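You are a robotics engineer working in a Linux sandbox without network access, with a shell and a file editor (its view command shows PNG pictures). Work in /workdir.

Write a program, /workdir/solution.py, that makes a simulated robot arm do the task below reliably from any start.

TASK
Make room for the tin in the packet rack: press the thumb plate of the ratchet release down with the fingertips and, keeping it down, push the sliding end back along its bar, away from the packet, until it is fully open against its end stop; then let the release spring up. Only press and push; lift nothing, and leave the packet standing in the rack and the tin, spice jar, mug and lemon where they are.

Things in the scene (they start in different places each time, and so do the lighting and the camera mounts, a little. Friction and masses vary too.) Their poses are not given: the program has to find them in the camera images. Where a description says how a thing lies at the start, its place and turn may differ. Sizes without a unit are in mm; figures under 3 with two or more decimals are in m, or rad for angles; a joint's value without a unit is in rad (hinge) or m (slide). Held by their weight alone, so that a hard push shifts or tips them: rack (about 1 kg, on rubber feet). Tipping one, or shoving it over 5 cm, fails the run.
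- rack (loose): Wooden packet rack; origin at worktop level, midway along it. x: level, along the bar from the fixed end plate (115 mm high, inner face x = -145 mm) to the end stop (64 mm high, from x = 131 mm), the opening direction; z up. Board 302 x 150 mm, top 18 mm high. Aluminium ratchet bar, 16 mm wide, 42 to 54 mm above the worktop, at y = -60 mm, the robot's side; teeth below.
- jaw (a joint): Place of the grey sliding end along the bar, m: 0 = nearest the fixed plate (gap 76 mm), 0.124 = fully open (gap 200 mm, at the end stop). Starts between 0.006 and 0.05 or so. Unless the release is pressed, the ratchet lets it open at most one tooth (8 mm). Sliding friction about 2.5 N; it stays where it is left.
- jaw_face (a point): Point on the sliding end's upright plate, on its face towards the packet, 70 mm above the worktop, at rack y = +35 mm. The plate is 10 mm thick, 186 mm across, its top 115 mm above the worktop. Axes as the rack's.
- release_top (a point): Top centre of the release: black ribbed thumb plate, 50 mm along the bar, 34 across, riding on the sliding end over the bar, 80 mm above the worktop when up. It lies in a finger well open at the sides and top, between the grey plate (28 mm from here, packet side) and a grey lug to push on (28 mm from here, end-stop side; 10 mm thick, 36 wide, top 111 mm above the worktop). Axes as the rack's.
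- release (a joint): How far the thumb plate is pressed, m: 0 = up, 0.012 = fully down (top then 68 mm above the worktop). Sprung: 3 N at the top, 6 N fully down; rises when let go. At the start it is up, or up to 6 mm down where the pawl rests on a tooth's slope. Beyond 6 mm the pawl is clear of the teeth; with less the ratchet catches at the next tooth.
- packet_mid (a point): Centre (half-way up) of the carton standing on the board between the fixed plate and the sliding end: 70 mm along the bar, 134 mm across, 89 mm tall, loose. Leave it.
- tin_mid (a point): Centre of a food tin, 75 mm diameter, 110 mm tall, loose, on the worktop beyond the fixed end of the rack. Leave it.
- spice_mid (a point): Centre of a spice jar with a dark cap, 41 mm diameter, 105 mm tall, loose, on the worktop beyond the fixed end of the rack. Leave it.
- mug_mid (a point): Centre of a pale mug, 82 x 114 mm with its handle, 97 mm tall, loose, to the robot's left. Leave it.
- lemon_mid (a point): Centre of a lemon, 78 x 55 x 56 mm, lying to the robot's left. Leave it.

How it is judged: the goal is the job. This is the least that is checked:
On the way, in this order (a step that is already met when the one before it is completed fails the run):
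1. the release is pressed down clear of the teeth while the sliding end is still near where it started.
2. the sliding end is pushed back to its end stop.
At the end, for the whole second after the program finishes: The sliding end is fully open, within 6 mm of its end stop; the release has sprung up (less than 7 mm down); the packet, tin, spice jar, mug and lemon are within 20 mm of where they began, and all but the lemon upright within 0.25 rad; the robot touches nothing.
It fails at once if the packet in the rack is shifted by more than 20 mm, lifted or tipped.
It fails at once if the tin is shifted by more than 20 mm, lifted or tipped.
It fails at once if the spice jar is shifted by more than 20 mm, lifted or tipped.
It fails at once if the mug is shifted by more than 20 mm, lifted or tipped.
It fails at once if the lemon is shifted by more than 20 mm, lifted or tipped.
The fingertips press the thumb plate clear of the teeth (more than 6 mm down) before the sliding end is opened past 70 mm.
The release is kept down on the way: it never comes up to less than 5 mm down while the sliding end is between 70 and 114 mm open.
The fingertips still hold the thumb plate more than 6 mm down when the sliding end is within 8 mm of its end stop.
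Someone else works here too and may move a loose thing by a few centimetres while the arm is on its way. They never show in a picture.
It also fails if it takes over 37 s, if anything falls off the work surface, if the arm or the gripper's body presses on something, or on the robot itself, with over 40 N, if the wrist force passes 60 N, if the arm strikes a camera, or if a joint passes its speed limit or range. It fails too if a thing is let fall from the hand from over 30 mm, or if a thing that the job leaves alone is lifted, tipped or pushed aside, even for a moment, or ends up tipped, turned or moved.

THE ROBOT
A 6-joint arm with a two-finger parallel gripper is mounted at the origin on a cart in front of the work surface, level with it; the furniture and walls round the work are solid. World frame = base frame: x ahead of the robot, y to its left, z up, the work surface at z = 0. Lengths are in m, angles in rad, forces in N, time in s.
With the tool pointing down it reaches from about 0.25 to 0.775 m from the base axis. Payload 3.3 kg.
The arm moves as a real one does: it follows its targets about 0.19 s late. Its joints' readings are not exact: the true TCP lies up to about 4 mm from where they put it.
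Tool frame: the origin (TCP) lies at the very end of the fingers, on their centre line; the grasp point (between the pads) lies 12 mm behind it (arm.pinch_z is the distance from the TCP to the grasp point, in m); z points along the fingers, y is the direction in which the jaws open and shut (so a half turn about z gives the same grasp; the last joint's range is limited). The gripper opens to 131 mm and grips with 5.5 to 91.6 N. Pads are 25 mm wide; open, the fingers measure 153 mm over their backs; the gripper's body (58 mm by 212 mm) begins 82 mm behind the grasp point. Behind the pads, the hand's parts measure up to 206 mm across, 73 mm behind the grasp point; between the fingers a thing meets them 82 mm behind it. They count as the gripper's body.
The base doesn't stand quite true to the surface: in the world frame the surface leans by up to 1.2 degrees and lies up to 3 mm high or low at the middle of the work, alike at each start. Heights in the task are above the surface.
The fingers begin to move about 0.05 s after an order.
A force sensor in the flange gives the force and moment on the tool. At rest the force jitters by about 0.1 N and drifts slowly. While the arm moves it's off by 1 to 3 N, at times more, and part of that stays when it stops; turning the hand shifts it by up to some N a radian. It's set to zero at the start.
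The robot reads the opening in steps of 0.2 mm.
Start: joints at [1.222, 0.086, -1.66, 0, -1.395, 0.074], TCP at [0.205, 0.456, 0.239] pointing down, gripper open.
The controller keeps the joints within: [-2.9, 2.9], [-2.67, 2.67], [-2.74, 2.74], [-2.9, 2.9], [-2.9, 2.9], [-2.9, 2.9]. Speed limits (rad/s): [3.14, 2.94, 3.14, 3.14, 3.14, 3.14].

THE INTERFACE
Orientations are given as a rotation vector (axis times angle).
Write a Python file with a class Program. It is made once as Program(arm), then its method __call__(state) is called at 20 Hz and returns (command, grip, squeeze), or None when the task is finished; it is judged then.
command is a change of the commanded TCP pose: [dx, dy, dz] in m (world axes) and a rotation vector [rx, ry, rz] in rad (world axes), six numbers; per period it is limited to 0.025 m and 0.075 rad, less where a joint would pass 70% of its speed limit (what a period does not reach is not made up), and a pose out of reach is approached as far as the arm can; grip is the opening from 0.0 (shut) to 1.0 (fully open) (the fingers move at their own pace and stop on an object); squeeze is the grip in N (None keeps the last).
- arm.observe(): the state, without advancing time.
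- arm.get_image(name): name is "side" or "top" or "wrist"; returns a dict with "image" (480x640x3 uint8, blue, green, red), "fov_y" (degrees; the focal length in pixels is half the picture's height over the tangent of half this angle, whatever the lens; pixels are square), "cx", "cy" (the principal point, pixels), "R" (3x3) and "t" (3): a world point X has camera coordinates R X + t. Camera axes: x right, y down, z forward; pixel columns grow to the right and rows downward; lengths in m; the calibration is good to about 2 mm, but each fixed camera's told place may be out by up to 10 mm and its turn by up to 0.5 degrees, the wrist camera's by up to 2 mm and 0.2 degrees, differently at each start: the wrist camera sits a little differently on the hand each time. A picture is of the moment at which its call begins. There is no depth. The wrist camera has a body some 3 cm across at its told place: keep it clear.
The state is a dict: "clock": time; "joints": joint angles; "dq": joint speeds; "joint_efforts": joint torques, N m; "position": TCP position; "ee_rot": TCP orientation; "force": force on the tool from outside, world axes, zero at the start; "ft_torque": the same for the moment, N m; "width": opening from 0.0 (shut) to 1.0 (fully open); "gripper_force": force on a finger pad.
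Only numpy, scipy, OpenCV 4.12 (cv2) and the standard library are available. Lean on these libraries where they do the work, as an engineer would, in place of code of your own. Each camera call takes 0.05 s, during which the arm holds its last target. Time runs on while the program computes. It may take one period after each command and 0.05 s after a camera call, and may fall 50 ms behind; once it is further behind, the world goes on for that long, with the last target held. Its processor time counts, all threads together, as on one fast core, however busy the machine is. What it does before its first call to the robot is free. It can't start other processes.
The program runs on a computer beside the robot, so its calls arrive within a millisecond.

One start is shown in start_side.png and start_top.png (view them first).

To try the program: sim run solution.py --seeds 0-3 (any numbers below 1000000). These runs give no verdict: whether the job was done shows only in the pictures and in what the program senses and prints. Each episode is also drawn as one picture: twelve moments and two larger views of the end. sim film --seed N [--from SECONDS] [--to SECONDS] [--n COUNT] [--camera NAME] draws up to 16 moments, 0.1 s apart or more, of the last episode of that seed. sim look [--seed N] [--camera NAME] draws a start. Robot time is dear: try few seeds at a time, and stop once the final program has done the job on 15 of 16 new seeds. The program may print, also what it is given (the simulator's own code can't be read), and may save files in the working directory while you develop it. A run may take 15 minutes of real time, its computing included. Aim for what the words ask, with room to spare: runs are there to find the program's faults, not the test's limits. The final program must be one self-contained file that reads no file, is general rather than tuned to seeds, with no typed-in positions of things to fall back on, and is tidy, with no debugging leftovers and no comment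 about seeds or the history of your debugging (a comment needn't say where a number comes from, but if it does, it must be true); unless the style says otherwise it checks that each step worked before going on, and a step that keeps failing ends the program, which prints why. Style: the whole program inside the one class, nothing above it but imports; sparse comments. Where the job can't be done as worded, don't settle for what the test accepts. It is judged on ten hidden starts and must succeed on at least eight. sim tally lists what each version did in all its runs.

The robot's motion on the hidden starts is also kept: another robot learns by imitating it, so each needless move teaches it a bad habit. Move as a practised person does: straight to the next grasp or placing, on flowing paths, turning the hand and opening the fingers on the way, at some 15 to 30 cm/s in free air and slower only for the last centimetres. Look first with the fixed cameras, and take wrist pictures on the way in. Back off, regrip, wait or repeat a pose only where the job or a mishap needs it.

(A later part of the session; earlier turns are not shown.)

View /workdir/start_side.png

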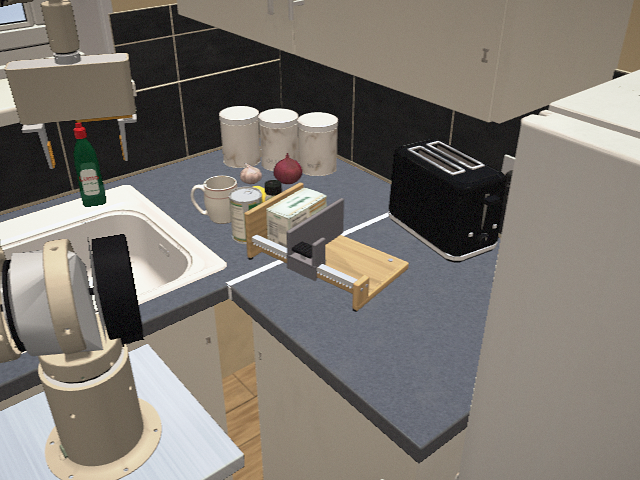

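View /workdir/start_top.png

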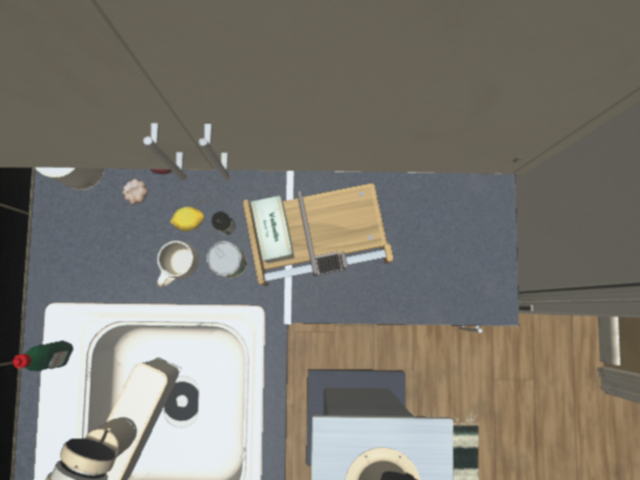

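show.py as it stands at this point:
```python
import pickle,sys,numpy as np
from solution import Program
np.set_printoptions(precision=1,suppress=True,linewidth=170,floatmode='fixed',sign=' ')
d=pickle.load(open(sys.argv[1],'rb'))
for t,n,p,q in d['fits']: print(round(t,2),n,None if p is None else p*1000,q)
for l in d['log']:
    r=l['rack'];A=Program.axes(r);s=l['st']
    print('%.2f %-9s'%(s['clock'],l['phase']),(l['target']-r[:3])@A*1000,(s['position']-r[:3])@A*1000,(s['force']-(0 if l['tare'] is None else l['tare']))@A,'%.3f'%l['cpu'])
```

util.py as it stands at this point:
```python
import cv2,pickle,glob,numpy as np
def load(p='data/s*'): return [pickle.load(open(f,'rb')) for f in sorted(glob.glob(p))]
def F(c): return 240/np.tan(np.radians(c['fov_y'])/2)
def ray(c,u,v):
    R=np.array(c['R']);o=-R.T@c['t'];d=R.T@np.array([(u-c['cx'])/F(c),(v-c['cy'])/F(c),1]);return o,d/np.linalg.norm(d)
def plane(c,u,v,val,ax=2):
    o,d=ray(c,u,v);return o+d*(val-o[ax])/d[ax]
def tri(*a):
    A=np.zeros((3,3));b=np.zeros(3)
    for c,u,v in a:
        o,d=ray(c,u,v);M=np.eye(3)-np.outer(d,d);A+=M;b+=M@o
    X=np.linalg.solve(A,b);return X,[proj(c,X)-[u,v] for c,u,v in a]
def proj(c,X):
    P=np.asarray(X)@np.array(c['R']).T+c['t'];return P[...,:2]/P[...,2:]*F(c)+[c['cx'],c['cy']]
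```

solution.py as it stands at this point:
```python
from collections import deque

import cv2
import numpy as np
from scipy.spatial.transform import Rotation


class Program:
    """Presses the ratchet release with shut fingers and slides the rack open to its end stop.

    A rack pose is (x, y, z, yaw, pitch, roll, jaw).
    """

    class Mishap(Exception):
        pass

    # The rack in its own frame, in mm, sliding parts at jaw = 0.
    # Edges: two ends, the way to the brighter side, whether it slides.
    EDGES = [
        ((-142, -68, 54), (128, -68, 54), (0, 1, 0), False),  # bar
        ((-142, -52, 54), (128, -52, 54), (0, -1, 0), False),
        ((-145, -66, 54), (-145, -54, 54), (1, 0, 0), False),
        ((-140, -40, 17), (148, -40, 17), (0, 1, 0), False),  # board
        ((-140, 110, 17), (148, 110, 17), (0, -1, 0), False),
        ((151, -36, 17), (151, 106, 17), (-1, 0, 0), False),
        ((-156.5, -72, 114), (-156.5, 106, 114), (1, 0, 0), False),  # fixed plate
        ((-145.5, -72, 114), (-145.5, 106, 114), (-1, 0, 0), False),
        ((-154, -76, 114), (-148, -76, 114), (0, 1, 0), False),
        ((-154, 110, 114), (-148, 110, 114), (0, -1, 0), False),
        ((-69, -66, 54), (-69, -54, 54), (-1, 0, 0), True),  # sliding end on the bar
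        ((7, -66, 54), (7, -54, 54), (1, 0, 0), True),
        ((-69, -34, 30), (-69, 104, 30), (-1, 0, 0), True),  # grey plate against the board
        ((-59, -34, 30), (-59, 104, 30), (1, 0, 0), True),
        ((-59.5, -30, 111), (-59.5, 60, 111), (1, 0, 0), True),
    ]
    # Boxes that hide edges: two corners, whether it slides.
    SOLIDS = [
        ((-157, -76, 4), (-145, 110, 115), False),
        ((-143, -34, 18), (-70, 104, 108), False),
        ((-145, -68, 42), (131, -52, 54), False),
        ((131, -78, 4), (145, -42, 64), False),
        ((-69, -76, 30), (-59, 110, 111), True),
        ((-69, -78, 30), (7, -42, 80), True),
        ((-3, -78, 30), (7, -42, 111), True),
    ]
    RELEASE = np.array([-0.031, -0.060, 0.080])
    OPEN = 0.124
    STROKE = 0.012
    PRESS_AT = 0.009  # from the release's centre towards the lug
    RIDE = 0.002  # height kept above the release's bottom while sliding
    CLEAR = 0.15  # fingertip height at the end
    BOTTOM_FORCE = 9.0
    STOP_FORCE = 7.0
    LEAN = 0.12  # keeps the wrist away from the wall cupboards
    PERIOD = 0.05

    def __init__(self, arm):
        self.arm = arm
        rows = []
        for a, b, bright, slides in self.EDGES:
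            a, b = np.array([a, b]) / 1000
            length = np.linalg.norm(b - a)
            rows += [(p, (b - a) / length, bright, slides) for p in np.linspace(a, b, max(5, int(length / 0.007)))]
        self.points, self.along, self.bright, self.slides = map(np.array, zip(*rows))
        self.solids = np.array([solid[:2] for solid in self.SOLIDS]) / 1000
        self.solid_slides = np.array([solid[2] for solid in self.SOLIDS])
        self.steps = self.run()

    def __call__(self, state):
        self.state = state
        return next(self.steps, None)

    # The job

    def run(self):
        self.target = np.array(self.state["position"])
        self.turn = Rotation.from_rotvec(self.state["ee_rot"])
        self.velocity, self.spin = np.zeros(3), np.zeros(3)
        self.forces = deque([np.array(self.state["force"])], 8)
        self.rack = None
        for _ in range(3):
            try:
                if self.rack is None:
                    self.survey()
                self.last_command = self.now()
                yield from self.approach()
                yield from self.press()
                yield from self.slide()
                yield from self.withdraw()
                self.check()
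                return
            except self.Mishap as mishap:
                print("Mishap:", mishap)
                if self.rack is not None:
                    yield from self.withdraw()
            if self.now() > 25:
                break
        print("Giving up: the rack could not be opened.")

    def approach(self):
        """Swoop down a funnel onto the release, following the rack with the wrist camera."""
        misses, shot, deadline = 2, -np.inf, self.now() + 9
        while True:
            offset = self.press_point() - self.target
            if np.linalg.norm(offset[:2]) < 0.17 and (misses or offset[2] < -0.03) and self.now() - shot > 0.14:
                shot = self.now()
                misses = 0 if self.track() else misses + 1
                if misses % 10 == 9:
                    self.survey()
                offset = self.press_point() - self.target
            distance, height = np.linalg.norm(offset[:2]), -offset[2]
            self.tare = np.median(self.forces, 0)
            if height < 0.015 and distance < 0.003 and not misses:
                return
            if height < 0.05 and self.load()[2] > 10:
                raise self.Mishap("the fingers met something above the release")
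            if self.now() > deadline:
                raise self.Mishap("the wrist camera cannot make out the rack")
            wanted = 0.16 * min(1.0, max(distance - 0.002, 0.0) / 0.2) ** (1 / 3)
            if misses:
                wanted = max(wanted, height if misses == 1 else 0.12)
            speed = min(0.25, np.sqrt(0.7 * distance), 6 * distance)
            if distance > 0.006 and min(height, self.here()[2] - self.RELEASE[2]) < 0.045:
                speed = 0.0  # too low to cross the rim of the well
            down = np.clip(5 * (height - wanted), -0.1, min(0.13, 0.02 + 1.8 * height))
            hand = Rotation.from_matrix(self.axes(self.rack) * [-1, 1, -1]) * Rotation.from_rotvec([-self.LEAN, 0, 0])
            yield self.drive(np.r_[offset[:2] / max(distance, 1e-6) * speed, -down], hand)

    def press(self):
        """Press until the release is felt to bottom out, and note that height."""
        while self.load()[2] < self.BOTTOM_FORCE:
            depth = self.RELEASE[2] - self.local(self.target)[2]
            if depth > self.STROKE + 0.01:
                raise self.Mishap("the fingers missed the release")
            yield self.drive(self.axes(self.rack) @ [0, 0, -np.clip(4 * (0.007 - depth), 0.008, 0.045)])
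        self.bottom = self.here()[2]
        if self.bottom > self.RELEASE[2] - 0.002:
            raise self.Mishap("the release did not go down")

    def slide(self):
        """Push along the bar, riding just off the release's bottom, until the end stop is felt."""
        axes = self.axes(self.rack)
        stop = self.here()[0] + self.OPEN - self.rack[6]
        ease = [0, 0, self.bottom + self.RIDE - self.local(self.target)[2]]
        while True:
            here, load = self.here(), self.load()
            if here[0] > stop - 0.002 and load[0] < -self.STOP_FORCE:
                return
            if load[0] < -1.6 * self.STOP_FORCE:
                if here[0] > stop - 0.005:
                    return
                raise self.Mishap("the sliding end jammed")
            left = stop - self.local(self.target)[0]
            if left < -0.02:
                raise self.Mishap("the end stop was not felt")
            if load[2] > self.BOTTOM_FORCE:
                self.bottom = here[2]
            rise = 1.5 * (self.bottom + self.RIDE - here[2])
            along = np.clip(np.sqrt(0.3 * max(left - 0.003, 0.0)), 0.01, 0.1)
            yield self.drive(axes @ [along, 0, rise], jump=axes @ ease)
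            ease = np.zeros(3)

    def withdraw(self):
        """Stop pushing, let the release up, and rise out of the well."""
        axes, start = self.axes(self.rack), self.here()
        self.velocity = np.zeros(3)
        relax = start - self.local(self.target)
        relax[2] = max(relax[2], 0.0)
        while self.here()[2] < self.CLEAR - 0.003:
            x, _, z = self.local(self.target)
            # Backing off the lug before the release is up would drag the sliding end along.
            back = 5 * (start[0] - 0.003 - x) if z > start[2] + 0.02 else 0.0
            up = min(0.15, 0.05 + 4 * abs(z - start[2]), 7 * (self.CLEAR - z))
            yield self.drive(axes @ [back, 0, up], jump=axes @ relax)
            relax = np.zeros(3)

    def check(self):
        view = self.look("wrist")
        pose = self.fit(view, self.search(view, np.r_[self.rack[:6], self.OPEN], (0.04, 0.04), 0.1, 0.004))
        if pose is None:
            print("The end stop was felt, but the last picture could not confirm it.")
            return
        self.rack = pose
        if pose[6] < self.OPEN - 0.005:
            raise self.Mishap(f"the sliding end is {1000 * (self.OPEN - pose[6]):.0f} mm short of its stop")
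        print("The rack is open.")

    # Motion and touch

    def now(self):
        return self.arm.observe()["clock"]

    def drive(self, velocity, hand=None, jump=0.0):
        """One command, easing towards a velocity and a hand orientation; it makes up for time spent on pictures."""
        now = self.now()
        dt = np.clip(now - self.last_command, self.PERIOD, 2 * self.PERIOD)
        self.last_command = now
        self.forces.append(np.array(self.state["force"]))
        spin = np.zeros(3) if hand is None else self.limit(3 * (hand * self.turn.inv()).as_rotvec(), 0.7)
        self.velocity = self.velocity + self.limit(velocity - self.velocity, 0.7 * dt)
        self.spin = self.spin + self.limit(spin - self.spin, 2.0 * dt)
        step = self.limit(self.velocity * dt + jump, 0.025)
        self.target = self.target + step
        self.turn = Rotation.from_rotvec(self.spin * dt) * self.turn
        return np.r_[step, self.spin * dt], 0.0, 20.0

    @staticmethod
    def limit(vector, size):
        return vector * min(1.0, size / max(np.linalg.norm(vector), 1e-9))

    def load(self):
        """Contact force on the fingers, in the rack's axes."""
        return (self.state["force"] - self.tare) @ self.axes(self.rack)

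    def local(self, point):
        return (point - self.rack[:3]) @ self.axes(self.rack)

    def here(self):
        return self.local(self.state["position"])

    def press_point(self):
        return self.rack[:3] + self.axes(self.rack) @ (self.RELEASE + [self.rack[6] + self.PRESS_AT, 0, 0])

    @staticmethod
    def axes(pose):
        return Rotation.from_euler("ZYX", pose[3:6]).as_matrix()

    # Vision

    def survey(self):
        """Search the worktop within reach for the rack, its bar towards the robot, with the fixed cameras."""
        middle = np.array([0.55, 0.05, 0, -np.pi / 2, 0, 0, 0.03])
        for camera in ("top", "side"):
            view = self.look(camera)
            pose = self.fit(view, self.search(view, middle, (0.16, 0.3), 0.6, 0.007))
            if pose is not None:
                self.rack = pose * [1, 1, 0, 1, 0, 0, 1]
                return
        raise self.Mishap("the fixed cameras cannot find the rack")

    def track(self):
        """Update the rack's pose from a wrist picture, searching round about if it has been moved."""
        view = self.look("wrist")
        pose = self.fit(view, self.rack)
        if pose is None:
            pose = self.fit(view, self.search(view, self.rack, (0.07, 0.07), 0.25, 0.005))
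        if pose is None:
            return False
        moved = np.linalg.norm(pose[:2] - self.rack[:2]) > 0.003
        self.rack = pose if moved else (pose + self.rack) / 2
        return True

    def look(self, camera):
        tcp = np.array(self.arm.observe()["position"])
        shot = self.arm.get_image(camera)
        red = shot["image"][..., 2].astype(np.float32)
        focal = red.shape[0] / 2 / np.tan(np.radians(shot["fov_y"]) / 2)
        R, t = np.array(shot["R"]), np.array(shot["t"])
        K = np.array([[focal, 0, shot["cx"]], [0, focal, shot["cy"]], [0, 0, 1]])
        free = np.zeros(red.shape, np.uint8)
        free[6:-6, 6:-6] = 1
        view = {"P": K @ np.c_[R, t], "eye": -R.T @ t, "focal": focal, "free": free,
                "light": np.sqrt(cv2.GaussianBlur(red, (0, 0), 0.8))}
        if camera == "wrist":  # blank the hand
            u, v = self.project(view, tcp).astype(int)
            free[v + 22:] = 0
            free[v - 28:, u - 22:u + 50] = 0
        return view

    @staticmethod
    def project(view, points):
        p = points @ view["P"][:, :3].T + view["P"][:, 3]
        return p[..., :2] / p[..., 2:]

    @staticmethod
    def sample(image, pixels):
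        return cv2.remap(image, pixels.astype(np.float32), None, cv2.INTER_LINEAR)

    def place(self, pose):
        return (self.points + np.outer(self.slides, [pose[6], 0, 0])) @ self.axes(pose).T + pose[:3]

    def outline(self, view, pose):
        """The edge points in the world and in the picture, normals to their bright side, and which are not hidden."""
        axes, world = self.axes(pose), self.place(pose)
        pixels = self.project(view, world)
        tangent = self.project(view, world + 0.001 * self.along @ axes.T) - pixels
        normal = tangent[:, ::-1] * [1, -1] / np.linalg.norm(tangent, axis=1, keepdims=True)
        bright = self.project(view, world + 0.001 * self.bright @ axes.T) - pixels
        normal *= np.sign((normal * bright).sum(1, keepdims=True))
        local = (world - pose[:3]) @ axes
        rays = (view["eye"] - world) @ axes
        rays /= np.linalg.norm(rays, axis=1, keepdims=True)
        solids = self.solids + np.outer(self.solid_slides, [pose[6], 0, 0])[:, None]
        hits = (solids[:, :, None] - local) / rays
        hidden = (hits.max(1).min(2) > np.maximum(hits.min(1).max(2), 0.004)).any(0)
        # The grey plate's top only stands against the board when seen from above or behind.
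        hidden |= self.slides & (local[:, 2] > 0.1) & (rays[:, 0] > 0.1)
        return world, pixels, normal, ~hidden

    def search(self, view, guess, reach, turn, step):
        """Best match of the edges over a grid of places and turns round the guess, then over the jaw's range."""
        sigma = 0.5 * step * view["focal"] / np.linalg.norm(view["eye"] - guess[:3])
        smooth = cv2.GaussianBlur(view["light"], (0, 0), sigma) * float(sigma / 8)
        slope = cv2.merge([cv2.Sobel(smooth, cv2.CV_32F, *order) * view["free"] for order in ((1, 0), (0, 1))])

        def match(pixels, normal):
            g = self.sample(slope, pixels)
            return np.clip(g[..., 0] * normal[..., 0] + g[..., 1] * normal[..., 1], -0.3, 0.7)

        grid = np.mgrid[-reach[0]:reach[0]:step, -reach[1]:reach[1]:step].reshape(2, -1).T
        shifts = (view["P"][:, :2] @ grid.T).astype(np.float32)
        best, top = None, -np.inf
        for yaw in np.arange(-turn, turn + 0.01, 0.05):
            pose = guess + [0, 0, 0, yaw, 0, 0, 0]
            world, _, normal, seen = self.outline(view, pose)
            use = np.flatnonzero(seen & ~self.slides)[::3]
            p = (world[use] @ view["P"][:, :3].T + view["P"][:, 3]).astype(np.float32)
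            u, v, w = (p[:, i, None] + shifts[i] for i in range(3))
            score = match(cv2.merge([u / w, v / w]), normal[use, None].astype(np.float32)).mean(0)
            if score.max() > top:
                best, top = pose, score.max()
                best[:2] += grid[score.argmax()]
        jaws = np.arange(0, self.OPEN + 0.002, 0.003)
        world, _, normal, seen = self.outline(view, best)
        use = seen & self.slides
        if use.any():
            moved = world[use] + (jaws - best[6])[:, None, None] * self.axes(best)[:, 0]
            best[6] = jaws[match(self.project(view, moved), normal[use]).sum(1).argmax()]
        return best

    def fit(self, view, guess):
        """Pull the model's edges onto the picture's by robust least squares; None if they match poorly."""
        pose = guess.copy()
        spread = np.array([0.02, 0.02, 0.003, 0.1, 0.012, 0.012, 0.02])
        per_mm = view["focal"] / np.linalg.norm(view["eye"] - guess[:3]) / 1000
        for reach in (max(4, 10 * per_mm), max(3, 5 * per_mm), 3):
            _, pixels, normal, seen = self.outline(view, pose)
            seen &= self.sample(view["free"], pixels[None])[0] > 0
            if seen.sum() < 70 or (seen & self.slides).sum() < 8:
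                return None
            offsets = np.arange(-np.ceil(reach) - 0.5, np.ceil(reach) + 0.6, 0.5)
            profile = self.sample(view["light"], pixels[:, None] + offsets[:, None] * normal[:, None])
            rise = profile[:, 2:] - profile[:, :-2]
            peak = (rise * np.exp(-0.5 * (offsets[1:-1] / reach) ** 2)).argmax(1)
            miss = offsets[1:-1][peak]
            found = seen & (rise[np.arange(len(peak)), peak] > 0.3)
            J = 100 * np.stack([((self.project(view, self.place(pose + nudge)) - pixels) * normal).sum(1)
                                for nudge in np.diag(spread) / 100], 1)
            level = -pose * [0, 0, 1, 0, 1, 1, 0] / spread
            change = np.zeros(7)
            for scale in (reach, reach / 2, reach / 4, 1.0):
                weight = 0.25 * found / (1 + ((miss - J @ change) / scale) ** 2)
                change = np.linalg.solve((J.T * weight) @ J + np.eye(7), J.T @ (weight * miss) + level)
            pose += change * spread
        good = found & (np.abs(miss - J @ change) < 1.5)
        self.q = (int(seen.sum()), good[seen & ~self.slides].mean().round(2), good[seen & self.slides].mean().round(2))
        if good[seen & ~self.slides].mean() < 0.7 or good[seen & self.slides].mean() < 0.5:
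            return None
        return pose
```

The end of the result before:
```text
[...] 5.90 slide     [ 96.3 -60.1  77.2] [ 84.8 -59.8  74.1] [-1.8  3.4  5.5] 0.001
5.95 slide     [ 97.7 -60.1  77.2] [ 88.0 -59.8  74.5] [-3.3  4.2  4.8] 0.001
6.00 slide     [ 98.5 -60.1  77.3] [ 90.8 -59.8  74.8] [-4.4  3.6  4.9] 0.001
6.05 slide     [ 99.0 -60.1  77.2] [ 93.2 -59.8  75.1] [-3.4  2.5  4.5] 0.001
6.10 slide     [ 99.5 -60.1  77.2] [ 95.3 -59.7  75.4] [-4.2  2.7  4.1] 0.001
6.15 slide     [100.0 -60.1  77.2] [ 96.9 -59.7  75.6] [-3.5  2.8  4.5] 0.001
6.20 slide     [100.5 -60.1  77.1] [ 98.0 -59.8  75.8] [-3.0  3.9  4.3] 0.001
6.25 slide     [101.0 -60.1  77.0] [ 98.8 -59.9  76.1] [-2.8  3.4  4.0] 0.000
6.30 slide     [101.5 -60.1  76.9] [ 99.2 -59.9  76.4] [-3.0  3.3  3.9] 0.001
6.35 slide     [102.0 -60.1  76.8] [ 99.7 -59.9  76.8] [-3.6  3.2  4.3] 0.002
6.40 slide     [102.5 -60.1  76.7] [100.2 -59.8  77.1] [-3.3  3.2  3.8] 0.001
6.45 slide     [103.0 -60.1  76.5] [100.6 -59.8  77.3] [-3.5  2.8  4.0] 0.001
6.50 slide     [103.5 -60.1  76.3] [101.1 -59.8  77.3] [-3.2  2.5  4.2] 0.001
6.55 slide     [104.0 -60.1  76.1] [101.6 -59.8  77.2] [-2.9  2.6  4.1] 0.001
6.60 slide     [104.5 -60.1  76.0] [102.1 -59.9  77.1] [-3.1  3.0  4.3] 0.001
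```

```bash
cd /workdir; cat > /tmp/ed.py <<'E'
s=open('solution.py').read()
def R(a,b):
    global s
    assert a in s,a
    s=s.replace(a,b)
R('(148, -40, 17)','(142, -40, 17)');R('(148, 110, 17)','(142, 110, 17)');R('((151, -36, 17), (151, 106, 17)','((145, -36, 17), (145, 106, 17)')
R('''        moved = np.linalg.norm(pose[:2] - self.rack[:2]) > 0.003
''','''        # Close up the fixed plate is out of sight: keep the sliding end where it is seen, at the usual jaw reading.
        self.jaws.append(pose[6])
        jaw = np.median(self.jaws)
        pose[:3] += self.axes(pose)[:, 0] * (pose[6] - jaw)
        pose[6] = jaw
        moved = np.linalg.norm(pose[:2] - self.rack[:2]) > 0.003
''')
R('''        misses, shot, deadline = 2, -np.inf, self.now() + 9
''','''        misses, shot, deadline = 2, -np.inf, self.now() + 9
        self.jaws = []
''')
R('''        ease = [0, 0, self.bottom + self.RIDE - self.local(self.target)[2]]
''','''        ease = [0, 0, self.bottom + self.RIDE + self.RELIEF - self.local(self.target)[2]]
''')
R('''            left = stop - self.local(self.target)[0]
''','''            x, _, z = self.local(self.target)
            left = stop - x
''')
R('''            if load[2] > self.BOTTOM_FORCE:
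                self.bottom = here[2]
            rise = 1.5 * (self.bottom + self.RIDE - here[2])
            along = np.clip(np.sqrt(0.3 * max(left - 0.003, 0.0)), 0.01, 0.1)
''','''            relief = self.RELIEF * np.clip((load[2] - 7) / 4, 0, 1)
            rise = 5 * (self.bottom + self.RIDE + relief - z)
            along = np.clip(np.sqrt(0.3 * max(left - 0.001, 0.0)), 0.011, 0.1)
''')
R('''    RIDE = 0.002  # height kept above the release's bottom while sliding
''','''    RIDE = 0.002  # height kept above the release's bottom while sliding
    RELIEF = 0.002  # added to that while the fingers bear on the bottom
''')
R('BOTTOM_FORCE = 9.0','BOTTOM_FORCE = 9.5')
R('4 * (0.007 - depth), 0.008, 0.045)','4 * (0.0065 - depth), 0.007, 0.045)')
R('''        relax = start - self.local(self.target)
''','''        relax = start - [0.001, 0, 0] - self.local(self.target)
''')
R('''            back = 5 * (start[0] - 0.003 - x) if z > start[2] + 0.02 else 0.0
            up = min(0.15, 0.05 + 4 * abs(z - start[2]), 7 * (self.CLEAR - z))
''','''            back = 8 * (start[0] - 0.006 - x) if z > start[2] + 0.009 else 0.0
            up = min(0.15, 0.04 + 2.5 * abs(z - start[2]), 7 * (self.CLEAR - z))
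''')
open('solution.py','w').write(s)
E
python3 /tmp/ed.py; mkdir -p old; mv logs/* old/; cat solution.py hook.py > dev.py; sim run dev.py --seeds 4-9 | grep -v drawn; python3 summ.py logs/*;  python3 show.py $(ls -t logs/*|head -1) | sed 's/np.float64//g' | tail -85
```

```text
seed 4: ran (8.35 s)
  peaks (forces smoothed over 0.04 s; joint_speed as a share of its limit): {'wrist_N': 13.84, 'joint_speed': 0.38}
  printed:
    The rack is open.
    logs/1799217430_1510.pkl t=6.85 [  588   143    -2 -1217     0    -9   124]
seed 5: ran (8.9 s)
  peaks (forces smoothed over 0.04 s; joint_speed as a share of its limit): {'wrist_N': 16.14, 'joint_speed': 0.24}
  printed:
    The rack is open.
    logs/1799217433_1509.pkl t=7.40 [  516   -90     1 -1764    -2     0   124]
seed 6: ran (9.02 s, 0.12 s of it while the program computed)
  peaks (forces smoothed over 0.04 s; joint_speed as a share of its limit): {'wrist_N': 16.52, 'joint_speed': 0.24}
  printed:
    The rack is open.
    logs/1799217433_1512.pkl t=7.52 [  501   -47     1 -1761    -4     2   124]
seed 7: ran (9.15 s, 0.05 s of it while the program computed)
  peaks (forces smoothed over 0.04 s; joint_speed as a share of its limit): {'wrist_N': 14.75, 'joint_speed': 0.19}
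  printed:
    The rack is open.
    logs/1799217434_1513.pkl t=7.65 [  562    96     0 -1802    -6    -1   124]
seed 8: ran (8.91 s, 0.06 s of it while the program computed)
  peaks (forces smoothed over 0.04 s; joint_speed as a share of its limit): {'wrist_N': 15.12, 'joint_speed': 0.36}
  printed:
    The rack is open.
    logs/1799217463_1541.pkl t=7.41 [  546   118     0 -1332    -1    -4   124]
seed 9: ran (9.4 s, 0.05 s of it while the program computed)
  peaks (forces smoothed over 0.04 s; joint_speed as a share of its limit): {'wrist_N': 17.11, 'joint_speed': 0.33}
  printed:
    The rack is open.
    logs/1799217473_1544.pkl t=7.90 [  520   177    -1 -1479     1    -2   124]
6 run
logs/1799217430_1510.pkl T=6.85 {'press': 1.2, 'slide': 1.6, 'withdraw': 1.05}
   rack [  586.8   144.1    -2.3 -1218.8    -1.2    -9.8    48.9] moved 5.7 fits 8/10
   bottom 73.5 ride max 2.3 end 0.7 | fz max 13.7  fx min mid -4.8 all -8.5  |fy| 3.6 | travel-expected 1.4 | start off [0.0 0.3]
   final ('jaw 124.0', array([ 1.0,  0.7, -0.0])) (133.0, 0.97, 0.94) spring 3.0
logs/1799217433_1509.pkl T=7.40 {'press': 1.15, 'slide': 1.7, 'withdraw': 1.05}
   rack [  515.0   -88.7     0.4 -1764.7    -3.4    -1.9    40.4] moved 3.3 fits 9/9
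   bottom 73.5 ride max 1.6 end 0.9 | fz max 16.0  fx min mid -5.7 all -8.4  |fy| 4.1 | travel-expected 2.1 | start off [-0.2  0.3]
   final ('jaw 123.9', array([1.4, 0.9, 0.3])) (133.0, 1.0, 0.94) spring 4.9
logs/1799217433_1512.pkl T=7.52 {'press': 1.3, 'slide': 1.7, 'withdraw': 1.1}
   rack [  500.3   -44.8     1.1 -1762.4    -4.4     0.1    41.8] moved 5.8 fits 9/9
   bottom 72.5 ride max 1.2 end 0.8 | fz max 15.4  fx min mid -4.5 all -7.3  |fy| 6.8 | travel-expected 3.6 | start off [-0.3  0.2]
   final ('jaw 124.0', array([1.9, 0.6, 0.2])) (133.0, 1.0, 0.94) spring 2.7
logs/1799217434_1513.pkl T=7.65 {'press': 1.55, 'slide': 2.1, 'withdraw': 1.1}
   rack [  561.6    96.7     0.7 -1804.0    -6.0    -4.3     8.8] moved 3.9 fits 9/9
   bottom 70.7 ride max 1.3 end 0.6 | fz max 13.4  fx min mid -4.8 all -7.2  |fy| 8.9 | travel-expected 3.8 | start off [-0.2  0.1]
   final ('jaw 124.0', array([ 0.8,  0.6, -1.0])) (133.0, 1.0, 0.94) spring 3.5
logs/1799217463_1541.pkl T=7.41 {'press': 1.45, 'slide': 2.0, 'withdraw': 1.1}
   rack [  545.0   117.8    -0.3 -1333.9    -2.0    -8.3     8.1] moved 7.4 fits 7/11
   bottom 71.5 ride max 1.6 end 1.0 | fz max 15.3  fx min mid -5.1 all -8.3  |fy| 3.8 | travel-expected 1.7 | start off [-0.1  0.2]
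   final ('jaw 123.9', array([0.6, 1.3, 0.0])) (133.0, 0.99, 0.94) spring 3.7
logs/1799217473_1544.pkl T=7.90 {'press': 1.55, 'slide': 1.75, 'withdraw': 1.1}
   rack [  518.9   177.6    -0.2 -1481.8     0.5    -7.8    16.1] moved 11.7 fits 15/19
   bottom 70.8 ride max 1.3 end 1.2 | fz max 15.9  fx min mid -4.5 all -7.8  |fy| 9.6 | travel-expected 1.4 | start off [-0.3  0.0]
   final ('jaw 123.7', array([ 0.6,  1.0, -0.8])) (133.0, 0.96, 0.94) spring 3.1
3.70 press     [ -6.0 -60.1  83.6] [ -6.5 -60.3  94.8] [ 1.8 -0.6 -0.2] 0.001
3.75 press     [ -6.0 -60.1  81.6] [ -6.6 -60.2  92.4] [ 0.9 -0.4 -0.5] 0.002
3.80 press     [ -6.0 -60.1  80.0] [ -6.6 -60.1  90.1] [ 1.0  0.5 -0.8] 0.001
3.85 press     [ -6.0 -60.1  78.7] [ -6.7 -60.1  87.8] [ 1.0  0.1  0.1] 0.001
3.90 press     [ -6.0 -60.1  77.6] [ -6.7 -60.2  85.6] [ 0.8  0.2 -0.1] 0.001
3.95 press     [ -6.0 -60.1  76.8] [ -6.7 -60.2  83.5] [ 0.3 -0.0  0.0] 0.001
4.00 press     [ -6.0 -60.1  76.1] [ -6.7 -60.2  81.9] [-1.1  0.1  2.4] 0.002
4.05 press     [ -6.0 -60.1  75.6] [ -6.6 -60.2  80.5] [-2.1 -1.0  3.1] 0.001
4.10 press     [ -6.0 -60.1  75.2] [ -6.6 -60.1  79.3] [-1.2 -1.4  2.4] 0.001
4.15 press     [ -6.0 -60.1  74.8] [ -6.5 -60.1  78.4] [-1.7 -1.5  2.8] 0.001
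4.20 press     [ -6.0 -60.1  74.5] [ -6.5 -60.1  77.5] [-2.0 -2.6  3.7] 0.001
4.25 press     [ -6.0 -60.1  74.1] [ -6.5 -60.1  76.9] [-1.6 -2.4  4.2] 0.002
4.30 press     [ -6.0 -60.1  73.8] [ -6.5 -60.1  76.3] [-2.3 -2.9  4.8] 0.001
4.35 press     [ -6.0 -60.1  73.4] [ -6.4 -60.1  75.8] [-2.6 -2.6  4.9] 0.001
4.40 press     [ -6.0 -60.1  73.1] [ -6.4 -60.0  75.4] [-3.0 -3.5  4.8] 0.001
4.45 press     [ -6.0 -60.1  72.7] [ -6.4 -60.0  75.0] [-2.9 -3.2  4.8] 0.000
4.50 press     [ -6.0 -60.1  72.4] [ -6.3 -60.0  74.6] [-2.8 -3.7  4.9] 0.001
4.55 press     [ -6.0 -60.1  72.0] [ -6.3 -60.0  74.2] [-2.6 -3.1  5.6] 0.001
4.60 press     [ -6.0 -60.1  71.7] [ -6.2 -60.0  73.8] [-2.5 -3.4  5.5] 0.001
4.65 press     [ -6.0 -60.1  71.3] [ -6.2 -60.0  73.4] [-2.2 -3.2  5.6] 0.001
4.70 press     [ -6.0 -60.1  71.0] [ -6.2 -60.0  73.1] [-1.6 -3.3  5.3] 0.001
4.75 press     [ -6.0 -60.1  70.6] [ -6.2 -60.0  72.7] [-1.7 -3.1  5.6] 0.001
4.80 press     [ -6.0 -60.1  70.3] [ -6.2 -60.0  72.4] [-2.1 -3.5  5.7] 0.001
4.85 press     [ -6.0 -60.1  69.9] [ -6.2 -60.0  72.0] [-2.3 -3.3  5.4] 0.001
4.90 press     [ -6.0 -60.1  69.6] [ -6.2 -60.0  71.7] [-2.5 -3.1  6.2] 0.001
4.95 press     [ -6.0 -60.1  69.2] [ -6.2 -60.0  71.3] [-2.2 -3.6  6.3] 0.001
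5.00 press     [ -6.0 -60.1  68.9] [ -6.2 -60.0  71.0] [-2.1 -3.9  7.4] 0.001
5.05 slide     [ -4.3 -60.1  75.1] [ -6.2 -60.0  70.8] [-2.4 -5.8 13.1] 0.002
5.10 slide     [ -0.9 -60.1  75.2] [ -6.1 -59.9  70.8] [-2.6 -6.5 15.3] 0.002
5.15 slide     [  4.1 -60.1  75.1] [ -6.1 -59.9  70.8] [-2.9 -7.1 15.5] 0.001
5.20 slide     [  9.1 -60.1  75.0] [ -5.5 -59.8  70.8] [-3.4 -9.6 15.9] 0.002
5.25 slide     [ 14.1 -60.1  74.5] [ -4.0 -59.5  71.0] [-2.8 -4.2  5.9] 0.001
5.30 slide     [ 19.1 -60.1  74.1] [ -1.2 -59.0  71.5] [-3.1 -2.8  4.3] 0.001
5.35 slide     [ 24.1 -60.1  73.8] [  2.5 -58.6  71.9] [-3.9 -2.7  4.7] 0.001
5.40 slide     [ 29.1 -60.1  73.5] [  6.9 -58.5  72.2] [-2.9 -2.1  5.1] 0.001
5.45 slide     [ 34.1 -60.1  73.4] [ 11.7 -58.6  72.2] [-3.6 -0.8  4.8] 0.001
5.50 slide     [ 39.1 -60.1  73.2] [ 16.6 -58.7  72.2] [-3.7 -1.5  5.1] 0.001
5.55 slide     [ 44.1 -60.1  73.1] [ 21.6 -58.7  72.1] [-3.2  2.1  5.9] 0.001
5.60 slide     [ 49.1 -60.1  73.1] [ 26.7 -58.7  72.1] [-3.1  2.0  5.7] 0.001
5.65 slide     [ 54.1 -60.1  73.0] [ 31.6 -58.7  72.1] [-2.7  1.4  5.1] 0.002
5.70 slide     [ 59.1 -60.1  73.0] [ 36.6 -58.7  72.0] [-1.8  1.7  4.2] 0.002
5.75 slide     [ 64.1 -60.1  72.9] [ 41.6 -58.6  71.8] [-2.6  2.4  5.2] 0.001
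5.80 slide     [ 69.1 -60.1  72.9] [ 46.6 -58.6  71.8] [-2.7  2.0  4.8] 0.001
5.85 slide     [ 73.9 -60.1  72.9] [ 51.6 -58.6  71.7] [-4.5  1.8  4.0] 0.001
5.90 slide     [ 78.4 -60.1  72.9] [ 56.6 -58.6  71.7] [-3.2  2.7  4.7] 0.001
5.95 slide     [ 82.5 -60.1  72.9] [ 61.6 -58.5  71.7] [-3.9  1.8  6.6] 0.001
6.00 slide     [ 86.2 -60.1  72.9] [ 66.5 -58.5  71.7] [-3.0  2.4  7.1] 0.001
6.05 slide     [ 89.5 -60.1  72.9] [ 71.3 -58.5  71.8] [-3.3  3.0  6.5] 0.001
6.10 slide     [ 92.4 -60.1  72.9] [ 75.8 -58.5  71.8] [-3.0  2.7  7.2] 0.001
6.15 slide     [ 94.9 -60.1  72.9] [ 80.1 -58.4  71.8] [-2.5  1.9  6.8] 0.001
6.20 slide     [ 97.0 -60.1  72.9] [ 84.0 -58.4  71.9] [-3.4  2.5  6.2] 0.001
6.25 slide     [ 98.7 -60.1  72.9] [ 87.5 -58.4  71.9] [-2.6  2.6  7.4] 0.001
6.30 slide     [ 99.9 -60.1  73.0] [ 90.7 -58.4  71.9] [-2.2  1.6  8.0] 0.001
6.35 slide     [100.7 -60.1  73.0] [ 93.4 -58.3  72.0] [-2.6  1.7  7.6] 0.001
6.40 slide     [101.3 -60.1  73.1] [ 95.8 -58.3  72.0] [-2.6  1.9  7.5] 0.001
6.45 slide     [101.8 -60.1  73.0] [ 97.7 -58.3  72.0] [-2.6  2.7  7.0] 0.001
6.50 slide     [102.4 -60.1  73.0] [ 99.2 -58.3  72.0] [-3.2  4.3  7.6] 0.001
6.55 slide     [102.9 -60.1  73.0] [100.4 -58.3  72.1] [-3.2  3.2  7.3] 0.001
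6.60 slide     [103.5 -60.1  73.0] [101.3 -58.3  72.1] [-3.1  2.6  7.1] 0.001
6.65 slide     [104.0 -60.1  73.0] [102.1 -58.3  72.1] [-3.4  2.8  7.4] 0.002
6.70 slide     [104.6 -60.1  73.0] [102.8 -58.3  72.1] [-2.6  3.3  6.9] 0.001
6.75 slide     [105.1 -60.1  72.9] [103.0 -58.3  72.1] [-7.0  2.5  6.9] 0.001
6.80 withdraw  [102.1 -58.3  74.7] [103.1 -58.3  72.1] [-7.8  2.2  7.5] 0.001
6.85 withdraw  [102.1 -58.3  77.0] [103.4 -58.3  72.0] [-7.7  1.1  7.8] 0.001
6.90 withdraw  [102.1 -58.3  79.6] [103.6 -58.3  72.1] [-7.6  0.9  8.2] 0.000
6.95 withdraw  [102.1 -58.3  82.6] [103.6 -58.3  72.0] [-7.4  0.8  8.0] 0.002
7.00 withdraw  [100.4 -58.3  85.8] [103.6 -58.3  72.2] [-4.9  0.8  4.9] 0.001
7.05 withdraw  [ 99.1 -58.3  89.6] [103.7 -58.7  72.9] [-2.9  3.4  4.0] 0.001
7.10 withdraw  [ 98.3 -58.3  93.7] [103.8 -58.8  74.6] [-1.7  4.2  3.1] 0.001
7.15 withdraw  [ 97.8 -58.3  98.5] [103.8 -59.1  77.4] [ 0.3  3.5  2.4] 0.001
7.20 withdraw  [ 97.5 -58.3 103.8] [103.5 -59.3  81.1] [ 2.9  2.8  1.6] 0.001
7.25 withdraw  [ 97.4 -58.3 109.7] [102.8 -59.9  85.1] [ 0.5 -0.3 -1.7] 0.001
7.30 withdraw  [ 97.3 -58.3 116.4] [101.8 -60.1  89.5] [ 0.7 -0.2 -0.9] 0.001
7.35 withdraw  [ 97.2 -58.3 123.9] [100.9 -59.8  94.5] [ 1.2  0.2 -0.4] 0.001
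7.40 withdraw  [ 97.2 -58.3 131.4] [100.0 -59.4 100.3] [ 0.6 -0.0 -0.5] 0.001
7.45 withdraw  [ 97.1 -58.3 137.9] [ 99.3 -58.9 106.6] [ 0.3 -0.1  0.3] 0.001
7.50 withdraw  [ 97.1 -58.3 142.7] [ 98.6 -58.6 113.4] [ 1.1 -0.5 -1.2] 0.001
7.55 withdraw  [ 97.1 -58.3 145.7] [ 98.1 -58.2 120.5] [-0.4 -0.4 -0.5] 0.001
7.60 withdraw  [ 97.1 -58.3 147.2] [ 97.8 -57.9 127.4] [-0.0 -0.6 -0.3] 0.002
7.65 withdraw  [ 97.1 -58.3 148.2] [ 97.6 -57.6 133.7] [ 0.7 -0.1  0.3] 0.001
7.70 withdraw  [ 97.1 -58.3 148.8] [ 97.4 -57.3 138.8] [-0.0  0.1  0.8] 0.001
7.75 withdraw  [ 97.1 -58.3 149.2] [ 97.2 -57.2 142.6] [-0.1  0.0  0.5] 0.002
7.80 withdraw  [ 97.1 -58.3 149.5] [ 97.1 -57.4 145.1] [ 0.2 -0.2 -0.6] 0.001
7.85 withdraw  [ 97.1 -58.3 149.7] [ 97.1 -57.7 146.6] [ 0.4  0.4 -1.1] 0.000
7.90           [ 96.2 -58.7 150.8] [ 96.2 -58.5 148.7] [-0.0  0.0 -1.0] 0.059
```

```bash
cd /workdir; python3 show.py logs/*1544.pkl | sed 's/np.float64//g' | grep -E "wrist|top|approach" | cut -c1-130;  python3 show.py logs/*1541.pkl | sed 's/np.float64//g' | grep -E "wrist|top"; ls -t pics | head
```

```bash
cd /workdir; cp $(ls -t pics/*_9.png | head -1) /tmp/f.png
```

View /tmp/f.png

```text
0.1 top [  530.2   180.4     1.3 -1479.4    -4.3    -0.4    17.8] (224, (0.99), (1.0))
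1.2 wrist [  519.8   175.7    -0.9 -1477.8    -2.3    -5.8    17.1] (90, (0.9), (1.0))
1.35 wrist None None
1.35 wrist [  519.3   179.9    -1.3 -1478.1    -3.5    -5.8    12.9] (93, (0.86), (0.73))
1.5 wrist [  519.2   176.4    -1.1 -1479.2    -2.4    -5.3     8.6] (99, (0.86), (0.86))
1.65 wrist [  519.3   177.0    -1.4 -1479.1    -0.8    -4.7     8.5] (122, (0.85), (0.63))
1.8 wrist [  519.2   177.3    -1.5 -1480.5    -1.5    -5.2     8.3] (132, (0.99), (0.63))
1.95 wrist [  519.1   177.8    -1.5 -1481.0    -2.1    -6.7     8.1] (136, (0.99), (0.6))
2.1 wrist [  518.9   178.0    -1.2 -1481.4    -2.7    -7.0     7.9] (138, (0.97), (0.6))
2.25 wrist [  519.7   169.4    -1.2 -1481.1    -1.4    -8.1     8.1] (154, (0.99), (0.94))
2.4 wrist None (125, (0.45), (0.85))
2.4 wrist [  519.4   169.8    -0.5 -1481.7     0.7    -9.1     8.3] (144, (0.99), (0.92))
2.55 wrist None (121, (0.46), (0.85))
2.55 wrist [  519.5   170.0    -0.2 -1481.9     0.7    -7.6     8.5] (140, (0.99), (0.92))
2.7 wrist None (121, (0.46), (0.85))
2.7 wrist [  519.4   170.1    -0.0 -1481.5     0.4    -8.4     8.6] (140, (0.99), (0.92))
2.85 wrist [  519.2   173.9     0.0 -1481.4     1.2    -7.5    12.4] (142, (0.99), (0.92))
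3.0 wrist [  518.8   177.6    -0.0 -1481.6     0.4    -7.6    16.1] (144, (0.99), (0.92))
3.15 wrist [  518.9   177.5    -0.3 -1481.5    -0.0    -8.3    16.1] (144, (0.99), (0.92))
3.3 wrist [  518.9   177.6    -0.3 -1482.0     0.8    -7.7    16.1] (146, (1.0), (0.92))
7.95 wrist [  519.9   177.1    -1.0 -1478.8     1.3    -2.3   123.7] (133, (0.96), (0.94))
0.00 approach  [-302.5 -297.6  238.2] [-303.9 -298.6  238.1] [ 0.0  0.0  0.0] 0.407
0.15 approach  [-299.8 -295.4  238.3] [-303.9 -298.6  238.1] [-0.0 -0.1 -0.1] 0.002
0.20 approach  [-295.7 -292.1  238.5] [-303.9 -298.6  238.1] [ 0.0 -0.3  0.0] 0.003
0.25 approach  [-290.2 -287.8  238.7] [-303.8 -298.6  238.2] [-0.7 -0.8 -0.3] 0.003
0.30 approach  [-283.4 -282.3  239.0] [-303.5 -297.9  238.8] [-1.4 -1.1  0.0] 0.003
0.35 approach  [-275.1 -275.8  239.2] [-301.6 -296.0  239.6] [-0.5 -0.3  0.0] 0.003
0.40 approach  [-265.6 -268.1  239.4] [-297.8 -293.0  240.0] [-0.6 -0.6 -0.4] 0.003
0.45 approach  [-255.8 -260.4  239.6] [-292.8 -289.2  240.2] [ 0.2 -1.1 -0.3] 0.002
0.50 approach  [-246.0 -252.6  239.7] [-286.7 -284.3  240.4] [ 1.4 -0.6 -0.7] 0.003
0.55 approach  [-236.2 -244.8  239.8] [-279.5 -278.4  240.5] [-0.9  0.8  0.3] 0.002
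0.60 approach  [-226.5 -237.0  239.8] [-271.3 -271.8  240.8] [-1.3 -0.2  1.0] 0.003
0.65 approach  [-216.7 -229.2  239.9] [-262.5 -264.6  241.0] [-1.2  0.7  2.4] 0.003
0.70 approach  [-206.9 -221.4  239.9] [-253.3 -257.2  241.2] [-0.4  0.3  0.9] 0.003
0.75 approach  [-197.1 -213.6  239.9] [-243.9 -249.6  241.4] [ 0.7  0.2  0.7] 0.003
0.80 approach  [-187.3 -205.8  239.9] [-234.3 -241.9  241.6] [-1.2 -0.6 -0.7] 0.002
0.85 approach  [-177.6 -198.1  240.0] [-224.6 -234.1  241.7] [-0.1  1.9  0.2] 0.002
0.90 approach  [-167.8 -190.3  240.0] [-214.9 -226.4  241.7] [ 1.0  0.9  0.7] 0.003
0.95 approach  [-158.0 -182.5  240.0] [-205.2 -218.6  241.8] [ 0.2  1.0 -1.3] 0.002
1.00 approach  [-148.2 -174.7  239.6] [-195.5 -210.9  241.9] [ 0.9  1.2 -3.2] 0.003
1.05 approach  [-138.5 -166.9  238.5] [-185.7 -203.1  241.9] [ 0.3 -0.4 -0.6] 0.002
1.10 approach  [-128.7 -159.1  236.7] [-176.0 -195.2  242.0] [-0.0 -0.7 -0.0] 0.002
1.15 approach  [-112.1 -135.6  231.8] [-169.8 -177.8  242.1] [ 0.1  0.9 -0.4] 0.038
1.25 approach  [-101.8 -128.4  228.4] [-151.2 -162.9  241.0] [-0.1 -1.7 -0.9] 0.003
1.30 approach  [ -78.6 -114.1  220.4] [-137.9 -156.0  240.4] [-2.6 -0.8 -0.3] 0.077
1.40 approach  [ -68.7 -106.5  215.4] [-117.9 -140.9  236.4] [-0.4  0.6 -0.8] 0.003
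1.45 approach  [-54.3 -92.2 204.8] [-112.0 -133.6  234.2] [-1.4 -1.1  0.8] 0.038
1.55 approach  [-46.6 -86.3 198.9] [ -92.5 -118.4  228.6] [ 2.0  1.1  0.6] 0.003
1.60 approach  [-32.9 -75.7 186.3] [ -83.3 -111.6  225.0] [ 0.3 -0.4  0.3] 0.035
1.70 approach  [-27.5 -71.5 179.8] [-64.9 -97.3 215.0] [ 0.4  0.6  0.9] 0.003
1.75 approach  [-18.9 -64.9 166.9] [-56.4 -91.3 209.8] [ 1.2  0.8 -0.3] 0.038
1.85 approach  [-16.2 -62.6 160.5] [-41.5 -79.6 197.5] [ 1.6  0.7 -0.1] 0.003
1.90 approach  [-14.5 -61.3 147.4] [-34.9 -75.3 191.4] [-0.6  0.2  0.5] 0.034
2.00 approach  [-14.2 -61.0 140.9] [-24.9 -67.2 178.3] [ 0.7  1.1 -0.3] 0.004
2.05 approach  [-13.8 -60.5 127.9] [-21.1 -64.7 171.4] [-0.4 -0.0  0.2] 0.039
2.15 approach  [-13.8 -60.4 122.5] [-17.0 -61.6 157.0] [-1.0  0.3 -0.6] 0.003
2.20 approach  [-22.3 -60.5 118.8] [-24.5 -61.2 150.1] [-1.3  0.3  0.4] 0.040
2.30 approach  [-22.3 -60.5 118.7] [-23.6 -60.5 136.3] [-0.9 -2.2 -0.9] 0.004
2.35 approach  [-22.2 -60.4 124.5] [-23.0 -60.7 130.3] [-0.2 -1.0 -0.6] 0.099
2.45 approach  [-22.2 -60.4 126.1] [-22.6 -60.8 123.1] [-1.0 -0.0 -0.5] 0.003
2.50 approach  [-22.0 -60.4 128.2] [-22.4 -60.9 121.5] [-0.4 -0.6 -1.1] 0.092
2.60 approach  [-22.0 -60.4 128.8] [-22.2 -60.9 121.4] [-0.4 -0.9 -0.3] 0.003
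2.65 approach  [-21.9 -60.4 129.6] [-22.0 -61.1 121.2] [-0.6  0.2 -0.2] 0.088
2.75 approach  [-21.9 -60.4 129.9] [-21.6 -61.6 123.5] [ 0.5 -0.5  0.7] 0.002
2.80 approach  [-18.0 -60.4 130.1] [-17.9 -61.1 125.0] [ 0.4  0.7  0.7] 0.037
2.90 approach  [-16.3 -60.4 130.3] [-18.2 -60.4 127.8] [-1.2  1.2  1.1] 0.003
2.95 approach  [ -8.6 -60.3 127.8] [-14.4 -60.2 128.8] [-0.4  0.4  0.5] 0.024
3.05 approach  [ -7.1 -60.3 124.9] [-13.9 -60.2 129.8] [ 0.5 -0.6  0.1] 0.004
3.10 approach  [ -6.4 -60.3 114.9] [-13.2 -60.0 130.2] [-0.5 -0.3 -0.4] 0.038
3.20 approach  [ -6.3 -60.3 110.8] [-10.5 -59.4 130.3] [ 0.1  0.9  0.1] 0.003
3.25 approach  [ -6.0 -60.2 103.3] [ -9.4 -58.8 129.3] [ 0.0 -0.4  0.1] 0.036
3.35 approach  [ -6.0 -60.2 100.2] [ -8.0 -58.3 123.1] [ 1.3 -0.4  1.6] 0.003
3.40 approach  [ -6.0 -60.1  97.4] [ -7.4 -58.9 118.7] [ 1.7 -0.1  0.6] 0.003
3.45 approach  [ -6.0 -60.1  94.8] [ -7.0 -59.3 113.7] [ 0.4 -0.8 -0.9] 0.003
0.11 top [  548.2   111.2     1.9 -1330.7   -11.4    -0.3     7.3] (229, (0.97), (1.0))
1.46 wrist None None
1.46 wrist None None
1.61 wrist None None
1.61 wrist None None
1.76 wrist [  545.3   116.0    -1.2 -1332.9    -2.6    -4.8     8.9] (96, (0.99), (0.83))
1.91 wrist [  545.0   116.5    -1.1 -1333.3    -2.6    -5.4     8.7] (118, (1.0), (0.89))
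2.06 wrist [  544.9   116.8    -0.8 -1334.1    -4.7    -7.7     8.5] (131, (0.98), (0.89))
2.21 wrist [  544.9   117.6    -0.6 -1333.5    -2.6    -8.8     8.4] (134, (1.0), (0.89))
2.36 wrist [  545.0   118.1    -0.9 -1333.6    -2.3    -9.0     8.4] (137, (0.98), (0.9))
2.51 wrist [  545.0   117.9    -0.6 -1333.6    -3.2    -8.4     8.1] (152, (0.99), (0.94))
2.66 wrist [  544.9   117.9     0.0 -1334.3    -1.1    -8.2     7.9] (127, (0.99), (0.86))
7.46 wrist [  546.4   117.6    -0.3 -1332.3    -0.9    -3.8   123.9] (133, (0.99), (0.94))
film_20_9.png
film_20_8.png
film_20_7.png
film_20_6.png
film_20_5.png
film_20_4.png
film_14_3.png
film_14_2.png
film_14_1.png
film_14_0.png
```

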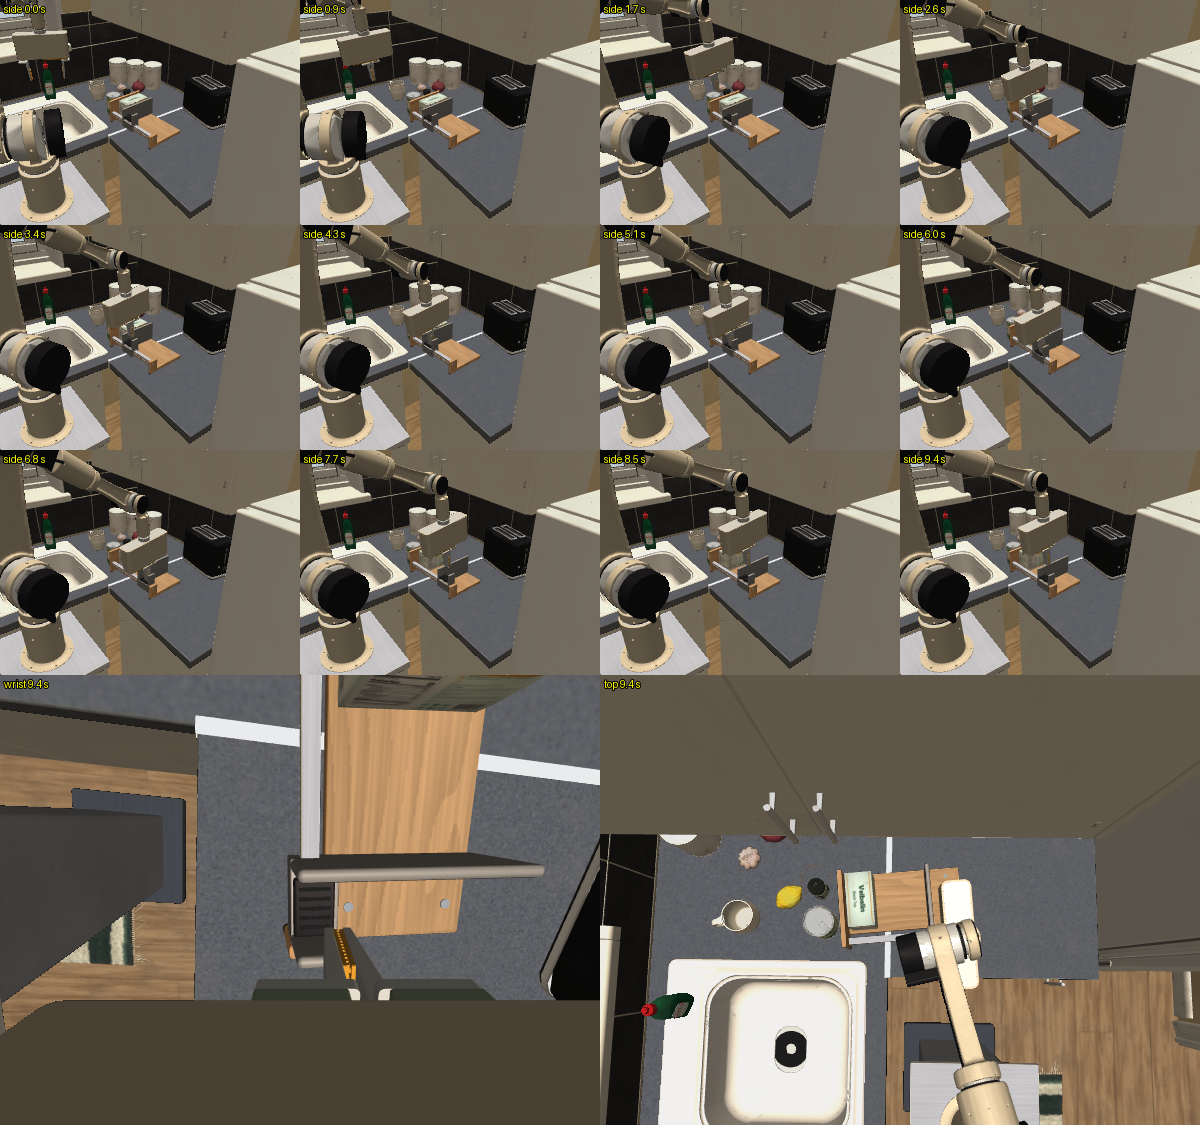

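```bash
cd /workdir; cat > replay.py <<'E'
from util import *
from solution import Program
import sys
class A:
  def observe(s): return s.c.get('st',{'position':[0,0,0]})
  def get_image(s,n): return s.c
a=A();P=Program(a)
def draw(c,pose):
    a.c=c;v=P.look(c['name']);_,px,n,seen=P.outline(v,pose);im=cv2.resize(c['image'],None,fx=2,fy=2,interpolation=cv2.INTER_CUBIC)
    for p in px[seen]: cv2.circle(im,tuple(((p+.5)*2-.5).round().astype(int)),2,(0,0,255),-1)
    return im[:700,560:1200]
if __name__=='__main__':
  d=pickle.load(open(sys.argv[1],'rb'));r=[l for l in d['log'] if l['phase']=='slide'][0]['rack']
  cv2.imwrite('/tmp/z.png',cv2.hconcat([draw(d['pics'][i],r) for i in (3,6,9)]))
E
python3 replay.py logs/*1544.pkl
```

View /tmp/z.png

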